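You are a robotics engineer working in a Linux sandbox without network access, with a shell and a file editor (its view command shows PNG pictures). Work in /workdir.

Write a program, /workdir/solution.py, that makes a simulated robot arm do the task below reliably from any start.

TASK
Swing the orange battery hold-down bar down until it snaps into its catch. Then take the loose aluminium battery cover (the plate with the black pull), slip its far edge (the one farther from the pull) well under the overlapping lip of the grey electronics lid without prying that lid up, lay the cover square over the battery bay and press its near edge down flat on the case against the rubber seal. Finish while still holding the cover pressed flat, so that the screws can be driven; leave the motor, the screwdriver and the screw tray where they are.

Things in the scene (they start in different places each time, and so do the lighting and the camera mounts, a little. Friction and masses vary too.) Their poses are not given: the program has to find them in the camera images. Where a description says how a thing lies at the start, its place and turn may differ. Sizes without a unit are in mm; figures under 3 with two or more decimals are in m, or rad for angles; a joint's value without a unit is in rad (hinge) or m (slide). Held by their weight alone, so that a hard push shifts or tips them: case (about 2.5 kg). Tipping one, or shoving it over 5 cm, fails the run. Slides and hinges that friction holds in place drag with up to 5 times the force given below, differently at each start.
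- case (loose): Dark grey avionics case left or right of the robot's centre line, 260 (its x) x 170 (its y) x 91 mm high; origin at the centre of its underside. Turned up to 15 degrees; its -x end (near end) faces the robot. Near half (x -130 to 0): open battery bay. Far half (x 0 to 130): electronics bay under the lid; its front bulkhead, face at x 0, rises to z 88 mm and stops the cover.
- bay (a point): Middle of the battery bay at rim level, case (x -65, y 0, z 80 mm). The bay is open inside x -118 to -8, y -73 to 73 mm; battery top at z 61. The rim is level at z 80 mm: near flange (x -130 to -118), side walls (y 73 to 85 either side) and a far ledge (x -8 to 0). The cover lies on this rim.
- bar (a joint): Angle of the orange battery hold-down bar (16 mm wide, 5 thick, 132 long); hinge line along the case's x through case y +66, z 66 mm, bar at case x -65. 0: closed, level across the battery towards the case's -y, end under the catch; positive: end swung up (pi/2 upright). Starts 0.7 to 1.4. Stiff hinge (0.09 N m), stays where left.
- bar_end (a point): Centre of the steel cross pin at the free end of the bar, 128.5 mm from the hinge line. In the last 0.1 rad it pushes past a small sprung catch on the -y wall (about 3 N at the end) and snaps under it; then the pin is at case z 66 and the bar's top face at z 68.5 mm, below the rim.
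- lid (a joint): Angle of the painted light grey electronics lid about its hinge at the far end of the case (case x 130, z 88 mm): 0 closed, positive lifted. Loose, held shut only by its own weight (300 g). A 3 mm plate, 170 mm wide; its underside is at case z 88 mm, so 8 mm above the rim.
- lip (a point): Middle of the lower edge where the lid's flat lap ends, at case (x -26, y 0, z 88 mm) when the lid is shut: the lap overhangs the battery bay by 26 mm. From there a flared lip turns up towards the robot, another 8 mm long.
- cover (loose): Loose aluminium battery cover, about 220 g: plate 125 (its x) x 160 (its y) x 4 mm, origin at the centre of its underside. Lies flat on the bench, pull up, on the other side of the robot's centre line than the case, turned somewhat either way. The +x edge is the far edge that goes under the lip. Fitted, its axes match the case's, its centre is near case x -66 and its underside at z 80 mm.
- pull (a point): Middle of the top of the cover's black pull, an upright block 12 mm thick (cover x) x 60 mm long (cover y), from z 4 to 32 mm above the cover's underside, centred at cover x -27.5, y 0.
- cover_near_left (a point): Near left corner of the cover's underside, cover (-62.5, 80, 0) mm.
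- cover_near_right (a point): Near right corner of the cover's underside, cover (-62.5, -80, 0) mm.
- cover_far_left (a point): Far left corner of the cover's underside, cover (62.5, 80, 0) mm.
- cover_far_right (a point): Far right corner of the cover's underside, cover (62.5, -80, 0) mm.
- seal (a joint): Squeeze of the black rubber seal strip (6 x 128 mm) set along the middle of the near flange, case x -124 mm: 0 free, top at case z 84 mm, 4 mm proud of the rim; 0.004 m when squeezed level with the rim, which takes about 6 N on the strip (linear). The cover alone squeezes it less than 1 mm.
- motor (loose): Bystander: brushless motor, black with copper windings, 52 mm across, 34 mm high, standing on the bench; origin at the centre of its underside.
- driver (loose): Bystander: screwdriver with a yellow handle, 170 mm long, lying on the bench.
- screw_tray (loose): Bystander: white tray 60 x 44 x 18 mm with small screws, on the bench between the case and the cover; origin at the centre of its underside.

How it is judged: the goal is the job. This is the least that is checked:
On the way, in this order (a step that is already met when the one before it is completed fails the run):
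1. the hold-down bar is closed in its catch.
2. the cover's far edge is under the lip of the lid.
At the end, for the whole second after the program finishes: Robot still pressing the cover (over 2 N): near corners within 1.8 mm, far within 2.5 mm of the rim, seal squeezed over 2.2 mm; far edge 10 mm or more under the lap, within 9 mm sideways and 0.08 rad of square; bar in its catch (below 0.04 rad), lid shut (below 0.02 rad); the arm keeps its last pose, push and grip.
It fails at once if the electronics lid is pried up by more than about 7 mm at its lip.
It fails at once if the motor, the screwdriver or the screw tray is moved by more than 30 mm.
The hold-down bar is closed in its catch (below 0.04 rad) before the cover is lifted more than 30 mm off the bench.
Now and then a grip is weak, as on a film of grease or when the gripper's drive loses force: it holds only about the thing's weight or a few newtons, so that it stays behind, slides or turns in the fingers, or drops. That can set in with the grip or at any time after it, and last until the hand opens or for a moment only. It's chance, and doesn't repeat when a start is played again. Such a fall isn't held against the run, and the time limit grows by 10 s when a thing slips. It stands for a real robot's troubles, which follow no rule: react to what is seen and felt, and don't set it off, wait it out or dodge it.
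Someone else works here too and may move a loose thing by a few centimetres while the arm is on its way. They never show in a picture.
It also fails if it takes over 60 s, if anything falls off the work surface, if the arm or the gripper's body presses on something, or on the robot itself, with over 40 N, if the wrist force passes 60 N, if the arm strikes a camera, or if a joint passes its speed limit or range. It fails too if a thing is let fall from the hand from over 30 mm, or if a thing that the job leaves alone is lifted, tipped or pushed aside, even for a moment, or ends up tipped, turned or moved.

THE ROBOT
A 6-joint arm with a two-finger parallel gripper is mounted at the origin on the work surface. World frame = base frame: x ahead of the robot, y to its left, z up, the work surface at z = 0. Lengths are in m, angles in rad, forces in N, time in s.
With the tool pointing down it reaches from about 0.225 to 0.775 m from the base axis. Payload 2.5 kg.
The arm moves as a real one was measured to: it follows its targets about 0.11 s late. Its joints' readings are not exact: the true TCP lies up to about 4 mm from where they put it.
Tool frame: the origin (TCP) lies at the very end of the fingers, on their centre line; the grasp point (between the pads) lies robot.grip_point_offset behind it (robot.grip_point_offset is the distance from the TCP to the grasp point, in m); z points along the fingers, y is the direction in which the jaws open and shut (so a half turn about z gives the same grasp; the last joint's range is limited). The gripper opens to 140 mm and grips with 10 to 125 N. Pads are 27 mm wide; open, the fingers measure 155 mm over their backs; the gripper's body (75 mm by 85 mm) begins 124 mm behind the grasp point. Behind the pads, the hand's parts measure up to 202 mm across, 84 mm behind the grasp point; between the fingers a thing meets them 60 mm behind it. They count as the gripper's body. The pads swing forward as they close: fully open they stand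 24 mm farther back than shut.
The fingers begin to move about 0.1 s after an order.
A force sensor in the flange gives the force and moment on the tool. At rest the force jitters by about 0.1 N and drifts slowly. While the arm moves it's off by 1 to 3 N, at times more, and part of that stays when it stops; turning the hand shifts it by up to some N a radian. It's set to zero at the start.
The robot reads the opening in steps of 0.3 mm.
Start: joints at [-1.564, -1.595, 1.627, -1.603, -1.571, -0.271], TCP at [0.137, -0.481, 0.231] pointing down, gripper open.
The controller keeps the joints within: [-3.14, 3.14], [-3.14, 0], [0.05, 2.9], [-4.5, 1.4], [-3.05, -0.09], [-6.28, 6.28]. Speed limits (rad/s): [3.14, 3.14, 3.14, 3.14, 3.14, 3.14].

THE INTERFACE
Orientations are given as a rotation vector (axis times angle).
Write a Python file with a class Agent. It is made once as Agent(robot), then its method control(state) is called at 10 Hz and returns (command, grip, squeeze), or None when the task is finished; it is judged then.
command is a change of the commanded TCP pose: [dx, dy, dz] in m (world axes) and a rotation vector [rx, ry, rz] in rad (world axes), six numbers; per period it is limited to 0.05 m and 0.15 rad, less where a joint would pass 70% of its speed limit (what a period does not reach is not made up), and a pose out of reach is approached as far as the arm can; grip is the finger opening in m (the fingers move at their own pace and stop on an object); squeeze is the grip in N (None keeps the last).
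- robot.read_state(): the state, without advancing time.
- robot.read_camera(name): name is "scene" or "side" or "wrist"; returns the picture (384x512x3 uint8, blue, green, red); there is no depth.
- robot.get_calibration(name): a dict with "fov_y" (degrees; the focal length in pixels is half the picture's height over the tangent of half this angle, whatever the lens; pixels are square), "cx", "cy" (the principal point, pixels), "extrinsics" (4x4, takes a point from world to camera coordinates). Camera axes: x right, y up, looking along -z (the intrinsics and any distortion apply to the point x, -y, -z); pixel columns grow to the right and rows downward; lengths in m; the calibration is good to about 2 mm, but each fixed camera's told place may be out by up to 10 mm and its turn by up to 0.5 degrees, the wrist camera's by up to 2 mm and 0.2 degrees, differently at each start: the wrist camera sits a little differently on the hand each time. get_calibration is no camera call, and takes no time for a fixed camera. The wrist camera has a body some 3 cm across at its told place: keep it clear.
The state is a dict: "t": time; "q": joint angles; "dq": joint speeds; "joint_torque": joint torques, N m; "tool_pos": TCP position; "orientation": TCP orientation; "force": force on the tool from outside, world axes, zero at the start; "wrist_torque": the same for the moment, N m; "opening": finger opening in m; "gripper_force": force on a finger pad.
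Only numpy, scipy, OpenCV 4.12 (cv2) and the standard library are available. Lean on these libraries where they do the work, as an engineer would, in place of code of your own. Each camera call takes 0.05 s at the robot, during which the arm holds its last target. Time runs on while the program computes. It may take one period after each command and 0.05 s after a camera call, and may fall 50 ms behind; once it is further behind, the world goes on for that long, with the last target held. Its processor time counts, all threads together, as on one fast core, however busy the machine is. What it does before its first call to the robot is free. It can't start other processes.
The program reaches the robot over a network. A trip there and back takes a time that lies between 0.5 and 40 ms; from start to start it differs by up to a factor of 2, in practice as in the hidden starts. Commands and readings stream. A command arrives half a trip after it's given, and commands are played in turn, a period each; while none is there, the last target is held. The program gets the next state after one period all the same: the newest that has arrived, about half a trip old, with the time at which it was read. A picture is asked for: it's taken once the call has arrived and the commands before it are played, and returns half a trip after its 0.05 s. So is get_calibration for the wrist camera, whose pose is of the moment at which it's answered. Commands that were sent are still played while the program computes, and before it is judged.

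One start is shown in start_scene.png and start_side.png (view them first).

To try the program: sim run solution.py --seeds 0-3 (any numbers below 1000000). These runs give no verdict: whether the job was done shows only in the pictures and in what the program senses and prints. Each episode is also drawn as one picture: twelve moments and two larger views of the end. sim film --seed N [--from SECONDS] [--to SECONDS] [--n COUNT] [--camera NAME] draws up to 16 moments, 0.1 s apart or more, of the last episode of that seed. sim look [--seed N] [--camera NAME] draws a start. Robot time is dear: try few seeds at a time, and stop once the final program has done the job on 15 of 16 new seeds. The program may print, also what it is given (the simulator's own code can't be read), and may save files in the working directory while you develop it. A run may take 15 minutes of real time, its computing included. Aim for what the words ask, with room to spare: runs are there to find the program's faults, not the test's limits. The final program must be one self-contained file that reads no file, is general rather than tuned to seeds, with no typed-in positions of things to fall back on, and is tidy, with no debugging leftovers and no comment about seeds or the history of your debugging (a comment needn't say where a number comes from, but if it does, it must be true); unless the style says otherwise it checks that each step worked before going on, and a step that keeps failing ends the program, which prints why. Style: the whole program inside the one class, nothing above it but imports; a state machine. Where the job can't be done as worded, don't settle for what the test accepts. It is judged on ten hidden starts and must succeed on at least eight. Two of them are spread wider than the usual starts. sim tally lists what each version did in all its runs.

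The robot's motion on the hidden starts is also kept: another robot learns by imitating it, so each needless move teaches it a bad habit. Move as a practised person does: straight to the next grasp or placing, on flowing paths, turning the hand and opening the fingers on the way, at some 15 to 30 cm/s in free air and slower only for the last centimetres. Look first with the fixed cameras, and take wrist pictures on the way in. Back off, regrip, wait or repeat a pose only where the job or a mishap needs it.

View /workdir/start_scene.png

View /workdir/start_side.png

```bash
cd /workdir; ls -la; sim --help; sim run --help; sim look --help; sim film --help; nproc; python3 -V
```

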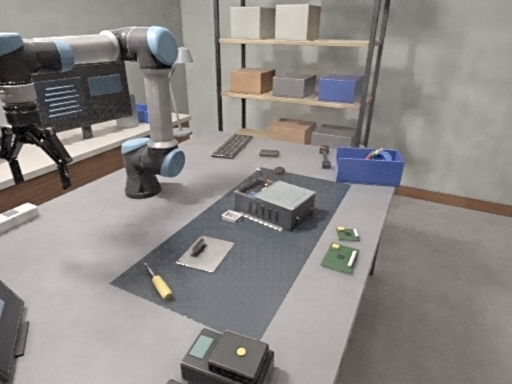

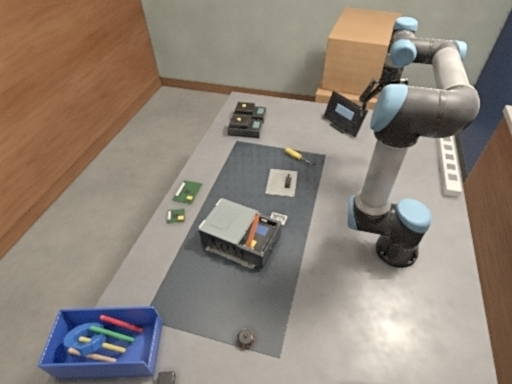

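```text
total 528
drwxr-xr-x  3 agent agent   4096 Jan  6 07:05 .
drwxr-xr-x 23 root  root    4096 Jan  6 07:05 ..
drwxr-xr-x  2 agent agent   4096 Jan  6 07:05 pics
-rw-r--r--  1 agent agent 267864 Jan  1  1970 start_scene.png
-rw-r--r--  1 agent agent 256838 Jan  1  1970 start_side.png
usage: sim [-h] {run,look,film,tally} ...

positional arguments:
  {run,look,film,tally}

options:
  -h, --help            show this help message and exit
usage: sim run [-h] [--seeds SEEDS] [--film] program

positional arguments:
  program

options:
  -h, --help     show this help message and exit
  --seeds SEEDS
  --film
usage: sim look [-h] [--seed SEED] [--camera CAMERA]

options:
  -h, --help       show this help message and exit
  --seed SEED
  --camera CAMERA
usage: sim film [-h] [--seed SEED] [--from START] [--to STOP] [--n N]
                [--camera CAMERA]

options:
  -h, --help       show this help message and exit
  --seed SEED
  --from START
  --to STOP
  --n N
  --camera CAMERA
4
Python 3.13.15
```

```bash
cd /workdir; sim look --seed 1; sim look --seed 1 --camera wrist; sim look --seed 2 --camera side; ls -la pics; sim tally; python3 -c "import cv2,scipy,numpy;print(cv2.__version__,scipy.__version__,numpy.__version__)"; pip list 2>/dev/null
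```

```text
picture: /workdir/pics/look_1.png
picture: /workdir/pics/look_2.png
picture: /workdir/pics/look_3.png
total 748
drwxr-xr-x 2 agent agent   4096 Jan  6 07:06 .
drwxr-xr-x 3 agent agent   4096 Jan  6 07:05 ..
-rw-r--r-- 1 agent agent 277390 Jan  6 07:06 look_1.png
-rw-r--r-- 1 agent agent 224698 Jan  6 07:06 look_2.png
-rw-r--r-- 1 agent agent 251672 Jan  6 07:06 look_3.png
no runs yet
4.12.0 1.16.1 2.3.5
```

View /workdir/pics/look_1.png

View /workdir/pics/look_2.png

View /workdir/pics/look_3.png

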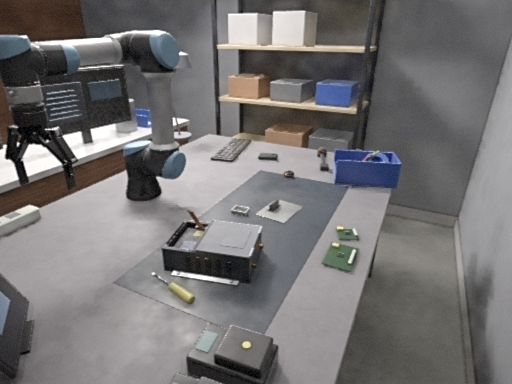

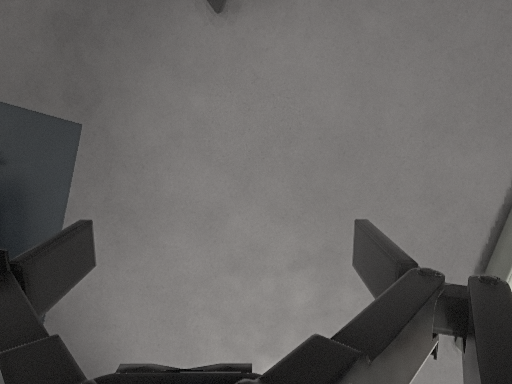

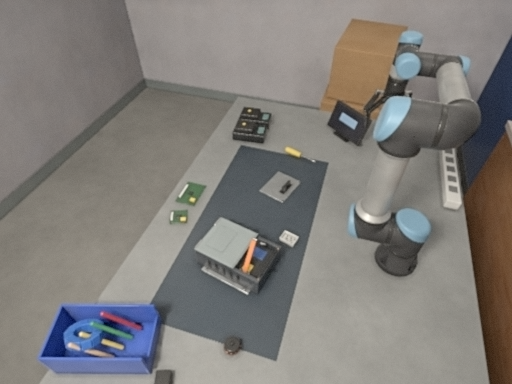

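```bash
mkdir -p /workdir/dev/data; cd /workdir; cat > dev/probe0.py <<'E'
import numpy as np, cv2, pickle, time, os, glob
class Agent:
    def __init__(s, robot):
        s.r=robot
    def control(s, st):
        d={'st':st}
        for n in ('scene','side','wrist'):
            d[n]=s.r.read_camera(n); d[n+'_cal']=s.r.get_calibration(n)
        print(st, {k:v for k,v in d.items() if 'cal' in k}, s.r.grip_point_offset, dir(s.r), os.getcwd(), s.r.read_state()['t'])
        k=len(glob.glob('/workdir/dev/data/s_*.pkl'))
        pickle.dump(d,open('/workdir/dev/data/s_%d_%d.pkl'%(k,os.getpid()),'wb'))
        return None
E
time sim run dev/probe0.py --seeds 0-1; ls dev/data pics
```

```text
seed 0: ran (1.57 s)
  peaks (forces smoothed over 0.04 s; joint_speed as a share of its limit): {'wrist_N': 0.02, 'joint_speed': 0.0}
  printed:
    {'t': 0.0, 'q': array([-1.564308, -1.5945  ,  1.6272  , -1.6035  , -1.5708  , -0.271308]), 'dq': array([ 6.62789864e-04,  1.04273042e-04, -5.53365325e-04, -5.58618952e-04,
           -1.15762005e-04, -6.83345717e-05]), 'joint_torque': array([ 5.38182873e-03, -2.23437416e+01, -2.37260522e+01, -2.65818390e+00,
           -1.89376125e-03,  2.41890648e-03]), 'tool_pos': array([ 0.13712144, -0.48083902,  0.23119886]), 'orientation': array([ 2.50760594e+00, -1.89248104e+00, -1.07728302e-06]), 'force': array([0., 0., 0.]), 'wrist_torque': array([-4.73592192e-05, -6.66359344e-04,  4.03087697e-04]), 'gripper_force': 0.0, 'opening': 0.140007} {'scene_cal': {'fov_y': 58.86140260406018, 'cx': 252.82373172121444, 'cy': 189.39238668857237, 'extrinsics': array([[ 8.95661461e-01,  4.44736330e-01,  3.79541593e-04,
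            -4.75312800e-01],
           [-1.98075716e-01,  3.98143404e-01,  8.95682890e-01,
            -1.61372849e-02],
           [ 3.98191610e-01, -8.02303824e-01,  4.44693170e-01,
            -1.49633495e+00],
           [ 0.00000000e+00,  0.00000000e+00,  0.00000000e+00,
             1.00000000e+00]])}, 'side_cal': {'fov_y': 59.067637884314514, 'cx': 258.0890886547061, 'cy': 199.8692181663624, 'extrinsics': array([[-0.95377726, -0.30006925,  0.01635173,  0.50890734],
           [ 0.22790637, -0.68679482,  0.69019676, -0.21290275],
           [-0.19587654,  0.66202063,  0.72343698, -1.24364808],
           [ 0.        ,  0.        ,  0.        ,  1.        ]])}, 'wrist_cal': {'fov_y': 53.073979987604844, 'cx': 252.46720827592156, 'cy': 195.29820928255083, 'extrinsics': array([[-0.96161203, -0.27441022,  0.00115189, -0.01508876],
           [ 0.26879779, -0.9427727 , -0.19730023, -0.46452715],
           [ 0.05522717, -0.18941665,  0.98034244, -0.5572836 ],
           [ 0.        ,  0.        ,  0.        ,  1.        ]])}} 0.0188 ['IKError', '__class__', '__delattr__', '__dict__', '__dir__', '__doc__', '__eq__', '__format__', '__ge__', '__getattribute__', '__getstate__', '__gt__', '__hash__', '__init__', '__init_subclass__', '__le__', '__lt__', '__module__', '__ne__', '__new__', '__reduce__', '__reduce_ex__', '__repr__', '__setattr__', '__sizeof__', '__str__', '__subclasshook__', '__weakref__', 'get_calibration', 'grip_point_offset', 'read_camera', 'read_state'] /workdir 0.2583
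seed 1: ran (1.6 s)
  peaks (forces smoothed over 0.04 s; joint_speed as a share of its limit): {'wrist_N': 0.02, 'joint_speed': 0.0}
  printed:
    {'t': 0.0, 'q': array([-1.564296, -1.5945  ,  1.6272  , -1.6035  , -1.5708  , -0.271296]), 'dq': array([ 0.00025215,  0.00039375, -0.00046578, -0.00033619,  0.00102693,
            0.0004498 ]), 'joint_torque': array([ 6.80632635e-03, -2.23523556e+01, -2.37228010e+01, -2.65720836e+00,
            5.36516158e-03,  5.90853606e-03]), 'tool_pos': array([ 0.13712721, -0.48083738,  0.23119886]), 'orientation': array([ 2.50760594e+00, -1.89248104e+00, -1.07718596e-06]), 'force': array([0., 0., 0.]), 'wrist_torque': array([0.00772348, 0.00514869, 0.00291029]), 'gripper_force': 0.0, 'opening': 0.140007} {'scene_cal': {'fov_y': 58.86140260406018, 'cx': 252.82373172121444, 'cy': 189.39238668857237, 'extrinsics': array([[ 0.89659086,  0.44278772,  0.0079919 , -0.47748481],
           [-0.19096737,  0.37027749,  0.90907978, -0.01364534],
           [ 0.39957014, -0.81659881,  0.41654542, -1.49605931],
           [ 0.        ,  0.        ,  0.        ,  1.        ]])}, 'side_cal': {'fov_y': 59.067637884314514, 'cx': 258.0890886547061, 'cy': 199.8692181663624, 'extrinsics': array([[-0.96393033, -0.26582624, -0.01321814,  0.51748699],
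           [ 0.18404877, -0.70162061,  0.68837095, -0.1868441 ],
           [-0.19226118,  0.66110886,  0.72523839, -1.2669497 ],
           [ 0.        ,  0.        ,  0.        ,  1.        ]])}, 'wrist_cal': {'fov_y': 53.073979987604844, 'cx': 252.46720827592156, 'cy': 195.29820928255083, 'extrinsics': array([[-0.96161205, -0.27441018,  0.00115194, -0.01508804],
           [ 0.26879776, -0.94277274, -0.19730011, -0.46452733],
           [ 0.05522717, -0.18941653,  0.98034246, -0.55728348],
           [ 0.        ,  0.        ,  0.        ,  1.        ]])}} 0.0188 ['IKError', '__class__', '__delattr__', '__dict__', '__dir__', '__doc__', '__eq__', '__format__', '__ge__', '__getattribute__', '__getstate__', '__gt__', '__hash__', '__init__', '__init_subclass__', '__le__', '__lt__', '__module__', '__ne__', '__new__', '__reduce__', '__reduce_ex__', '__repr__', '__setattr__', '__sizeof__', '__str__', '__subclasshook__', '__weakref__', 'get_calibration', 'grip_point_offset', 'read_camera', 'read_state'] /workdir 0.2833
2 run
dev/data:
s_0_1032.pkl
s_1_1029.pkl

pics:
look_1.png
look_2.png
look_3.png

real	0m4.737s
user	0m0.042s
sys	0m0.000s
```

```bash
cd /workdir; rm dev/data/*; cat > dev/probe0.py <<'E'
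import pickle
class Agent:
    def __init__(s, robot):
        s.r=robot
    def control(s, st):
        d={'st':st}
        for n in ('scene','side'):
            d[n]=s.r.read_camera(n); d[n+'_cal']=s.r.get_calibration(n)
        pickle.dump(d,open('/workdir/dev/data/tmp.pkl','wb'))
        return None
E
for i in $(seq 0 11); do sim run dev/probe0.py --seeds $i >/dev/null; mv dev/data/tmp.pkl dev/data/start_$i.pkl; done
cat > dev/ortho.py <<'E'
import pickle,numpy as np,cv2,sys
def proj(cal,P):
    E=cal['extrinsics'];c=P@E[:3,:3].T+E[:3,3];f=192/np.tan(np.radians(cal['fov_y'])/2)
    return np.stack([cal['cx']+f*c[...,0]/-c[...,2],cal['cy']-f*c[...,1]/-c[...,2]],-1)
if __name__=='__main__':
  for cam in('scene','side'):
    ims=[]
    for i in range(12):
        d=pickle.load(open(f'dev/data/start_{i}.pkl','rb'))
        X,Y=np.meshgrid(np.arange(.85,.2,-.002),np.arange(.55,-.55,-.002),indexing='ij')
        uv=proj(d[cam+'_cal'],np.stack([X,Y,0*X],-1)).astype('f4')
        ims.append(cv2.remap(d[cam],uv[...,0],uv[...,1],cv2.INTER_CUBIC))
    cv2.imwrite(f'dev/o_{cam}.png',np.vstack([np.hstack(ims[k:k+3]) for k in range(0,12,3)]))
E
python3 dev/ortho.py
```

View /workdir/dev/o_scene.png

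View /workdir/dev/o_side.png

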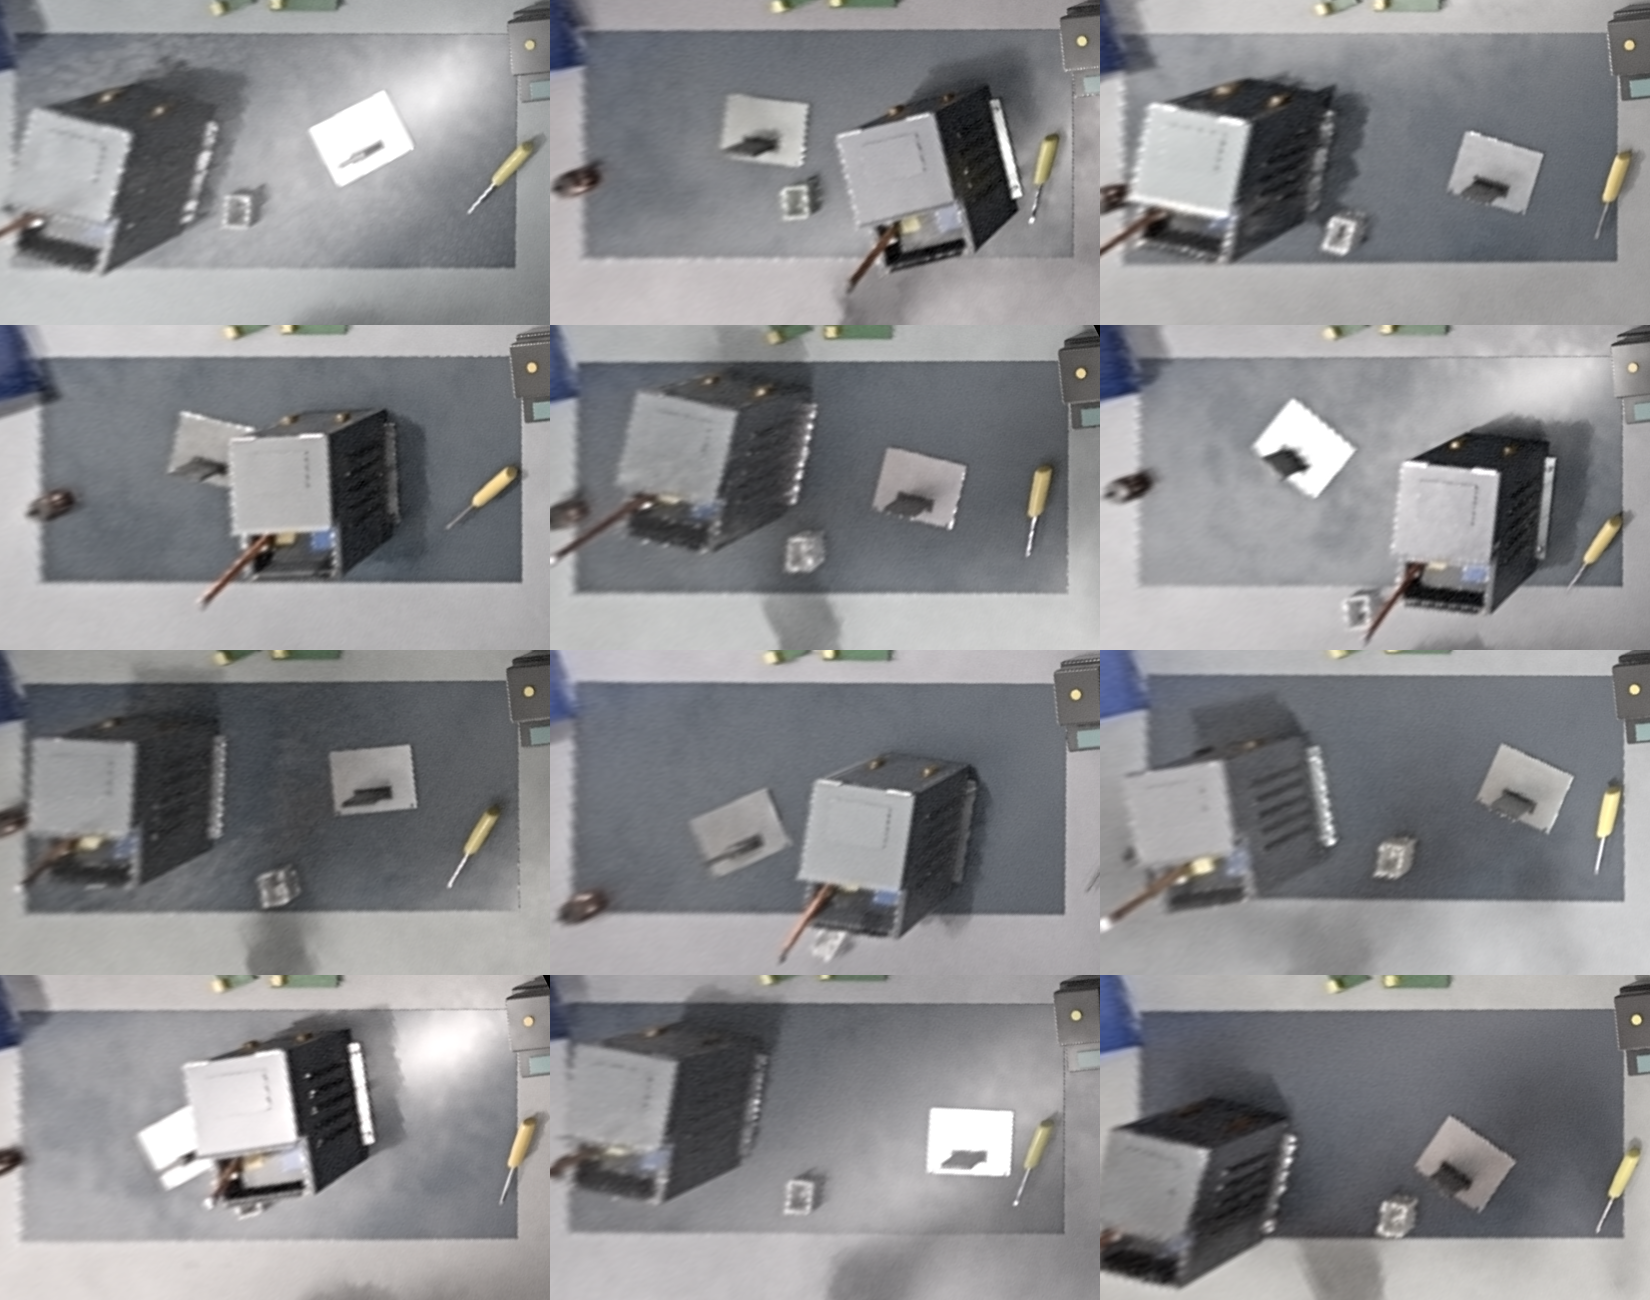

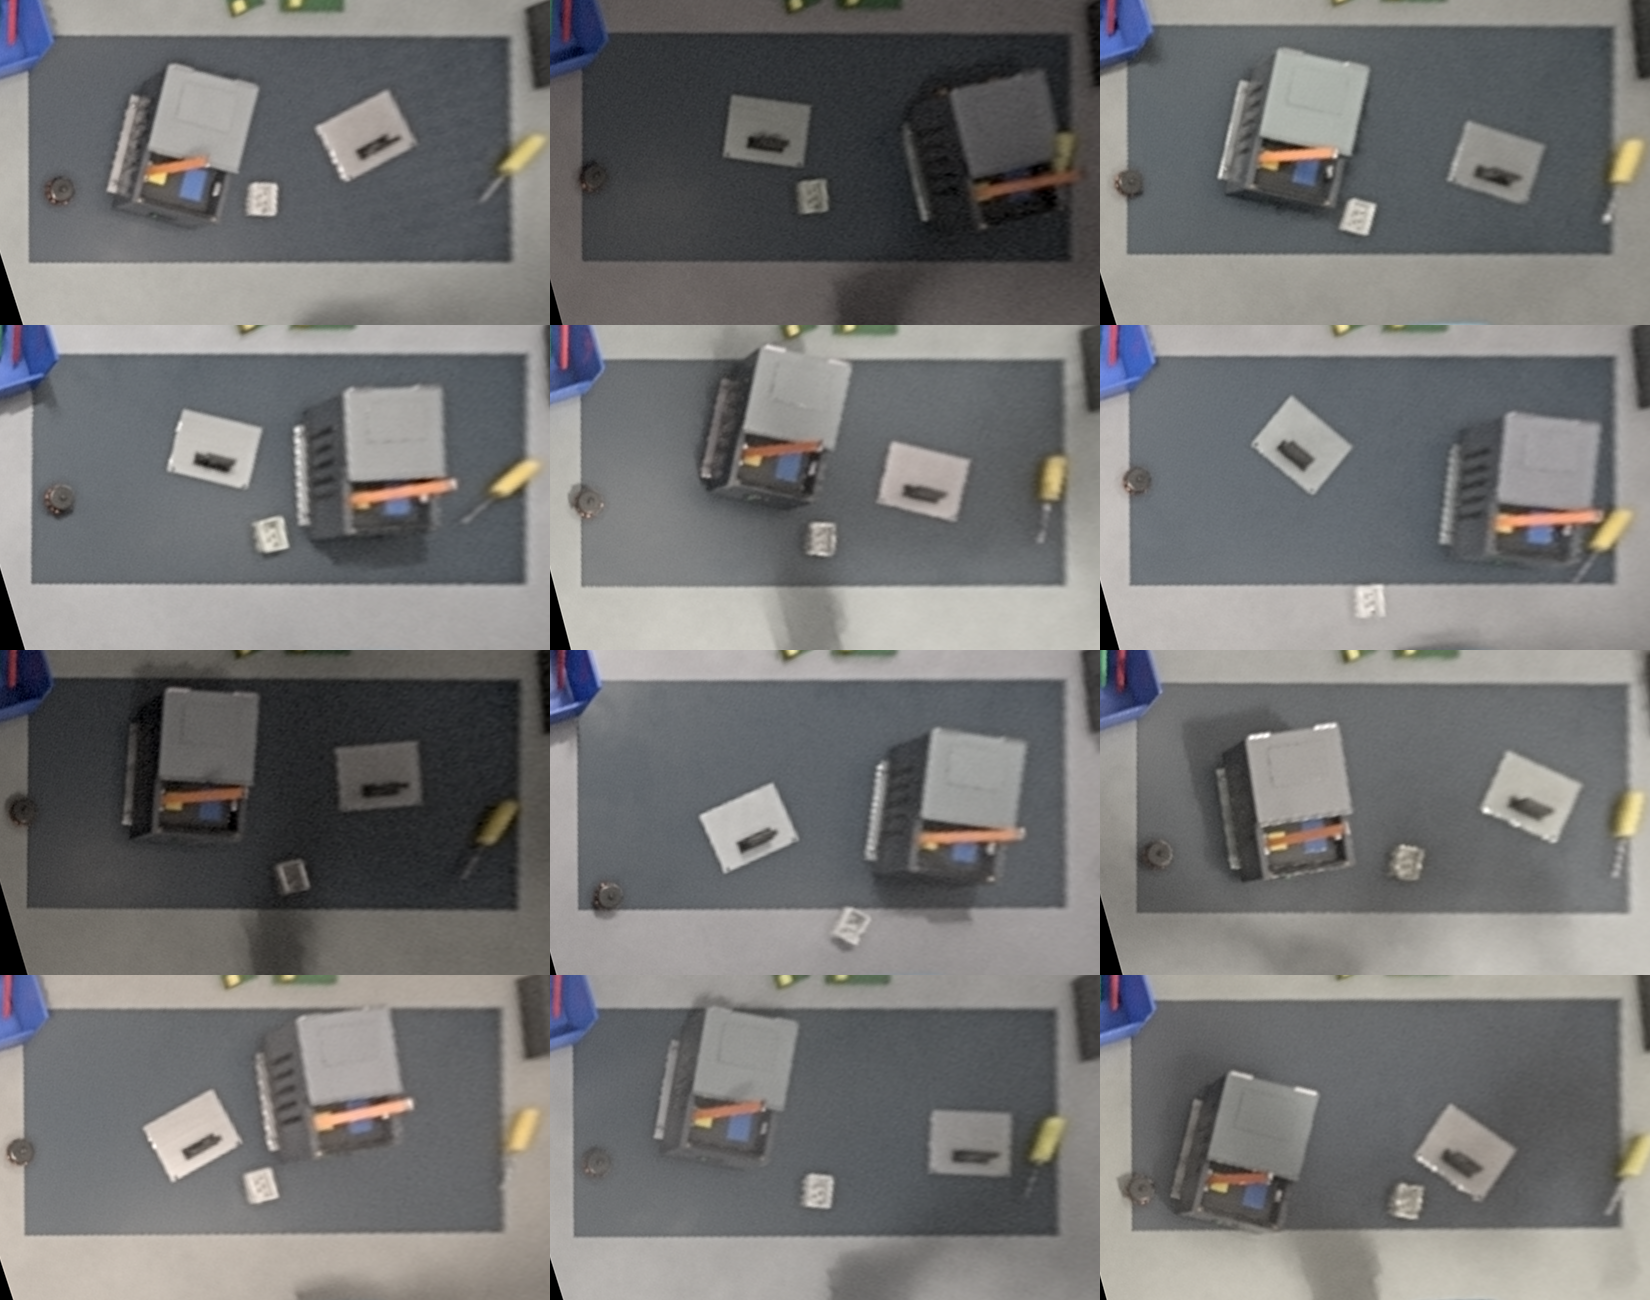

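```bash
cd /workdir; cat > dev/coarse.py <<'E'
import pickle,numpy as np,cv2,time
from scipy.spatial.transform import Rotation as Rot
def Pmat(cal):
    f=192/np.tan(np.radians(cal['fov_y'])/2)
    K=np.array([[f,0,cal['cx']],[0,f,cal['cy']],[0,0,1]])
    return K@np.diag([1,-1,-1])@cal['extrinsics'][:3]
def proj(P,X):
    h=X@P[:,:3].T+P[:,3]; return h[...,:2]/h[...,2:]
def rect_search(img,P,z,size,yaws,centre,half,res=.004):
    L=np.log(cv2.cvtColor(img,cv2.COLOR_BGR2GRAY).astype('f4')+8)
    a,b=[int(round(s/2/res)) for s in size]
    out=[]
    for yaw in yaws:
        c,s=np.cos(yaw),np.sin(yaw)
        nx=int((abs(c)*half[0]+abs(s)*half[1])/res)+a; ny=int((abs(s)*half[0]+abs(c)*half[1])/res)+b
        A=np.array([[c*res,-s*res,0],[s*res,c*res,0],[0,0,z],[0,0,1.]]);A[:2,2]=centre-A[:2,:2]@[nx,ny]
        W=cv2.warpPerspective(L,P@A,(2*nx+1,2*ny+1),flags=cv2.INTER_LINEAR|cv2.WARP_INVERSE_MAP,borderMode=cv2.BORDER_REPLICATE)
        gx=cv2.blur(np.clip(cv2.Sobel(W,-1,1,0)*1.2,-1,1),(1,2*b-1));gy=cv2.blur(np.clip(cv2.Sobel(W,-1,0,1)*1.2,-1,1),(2*a-1,1))
        e=[gx[b:-b,:-2*a],-gx[b:-b,2*a:],gy[:-2*b,a:-a],-gy[2*b:,a:-a]]
        S=(e[0]+e[1]+e[2]+e[3])/4
        _,v,_,(i,j)=cv2.minMaxLoc(S)
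        out.append((v,*(A[:2]@[i+a,j+b,1]),yaw))
    return max(out)
if __name__=='__main__':
    for i in range(12):
        d=pickle.load(open(f'dev/data/start_{i}.pkl','rb'))
        for cam in('side','scene'):
            t=time.time();P=Pmat(d[cam+'_cal'])
            r=rect_search(d[cam],P,.091,(.164,.170),np.radians(np.arange(-24,25,4)),np.array([.55,0]),(.2,.4))
            r2=rect_search(d[cam],P,.004,(.125,.160),np.radians(np.arange(-60,61,5)),np.array([.55,0]),(.2,.4))
            print(i,cam,np.round(r,3),np.round(r2,3),round(time.time()-t,3))
E
python3 dev/coarse.py
```

```text
0 side [ 0.911  0.588  0.205 -0.279] [ 0.998  0.579 -0.177  0.524] 0.039
0 scene [ 0.628  0.585  0.222 -0.209] [ 0.66   0.572 -0.171  0.436] 0.035
1 side [ 0.858  0.578 -0.258  0.279] [ 0.994  0.589  0.121 -0.087] 0.048
1 scene [ 0.867  0.587 -0.26   0.279] [ 0.895  0.592  0.117 -0.087] 0.06
2 side [ 0.903  0.617  0.182 -0.209] [ 0.984  0.523 -0.237 -0.349] 0.034
2 scene [ 0.684  0.599  0.19  -0.209] [ 0.821  0.508 -0.244 -0.349] 0.032
3 side [ 0.866  0.604 -0.141  0.07 ] [ 0.98   0.603  0.122 -0.262] 0.033
3 scene [ 0.767  0.6   -0.141  0.07 ] [ 0.536  0.602  0.118 -0.262] 0.049
4 side [ 0.838  0.673  0.117 -0.209] [ 0.996  0.536 -0.191 -0.262] 0.037
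4 scene [ 0.758  0.667  0.126 -0.209] [ 0.875  0.527 -0.193 -0.262] 0.047
5 side [ 0.922  0.553 -0.245 -0.07 ] [ 1.     0.608  0.15  -0.698] 0.043
5 scene [ 0.775  0.551 -0.255 -0.14 ] [ 0.807  0.606  0.136 -0.698] 0.037
6 side [ 0.952  0.648  0.194 -0.07 ] [ 0.997  0.6   -0.204  0.087] 0.042
6 scene [ 0.888  0.636  0.202 -0.07 ] [ 0.998  0.596 -0.201  0.087] 0.046
7 side [ 0.96   0.566 -0.2   -0.14 ] [0.997 0.495 0.155 0.436] 0.055
7 scene [ 0.736  0.547 -0.193 -0.14 ] [0.843 0.488 0.161 0.436] 0.05
8 side [0.888 0.577 0.21  0.14 ] [ 1.     0.557 -0.308 -0.436] 0.049
8 scene [0.702 0.595 0.196 0.14 ] [ 0.869  0.576 -0.304 -0.436] 0.047
9 side [ 0.924  0.656 -0.062  0.14 ] [0.998 0.531 0.169 0.524] 0.055
9 scene [ 0.8    0.653 -0.074  0.14 ] [0.653 0.518 0.167 0.524] 0.058
10 side [ 0.892  0.654  0.219 -0.209] [ 0.989  0.514 -0.284  0.   ] 0.048
10 scene [ 0.654  0.663  0.225 -0.209] [ 0.912  0.52  -0.295 -0.087] 0.054
11 side [ 0.904  0.531  0.274 -0.209] [ 0.999  0.495 -0.176 -0.611] 0.056
11 scene [ 0.544  0.505  0.251 -0.209] [ 0.858  0.476 -0.183 -0.611] 0.05
```

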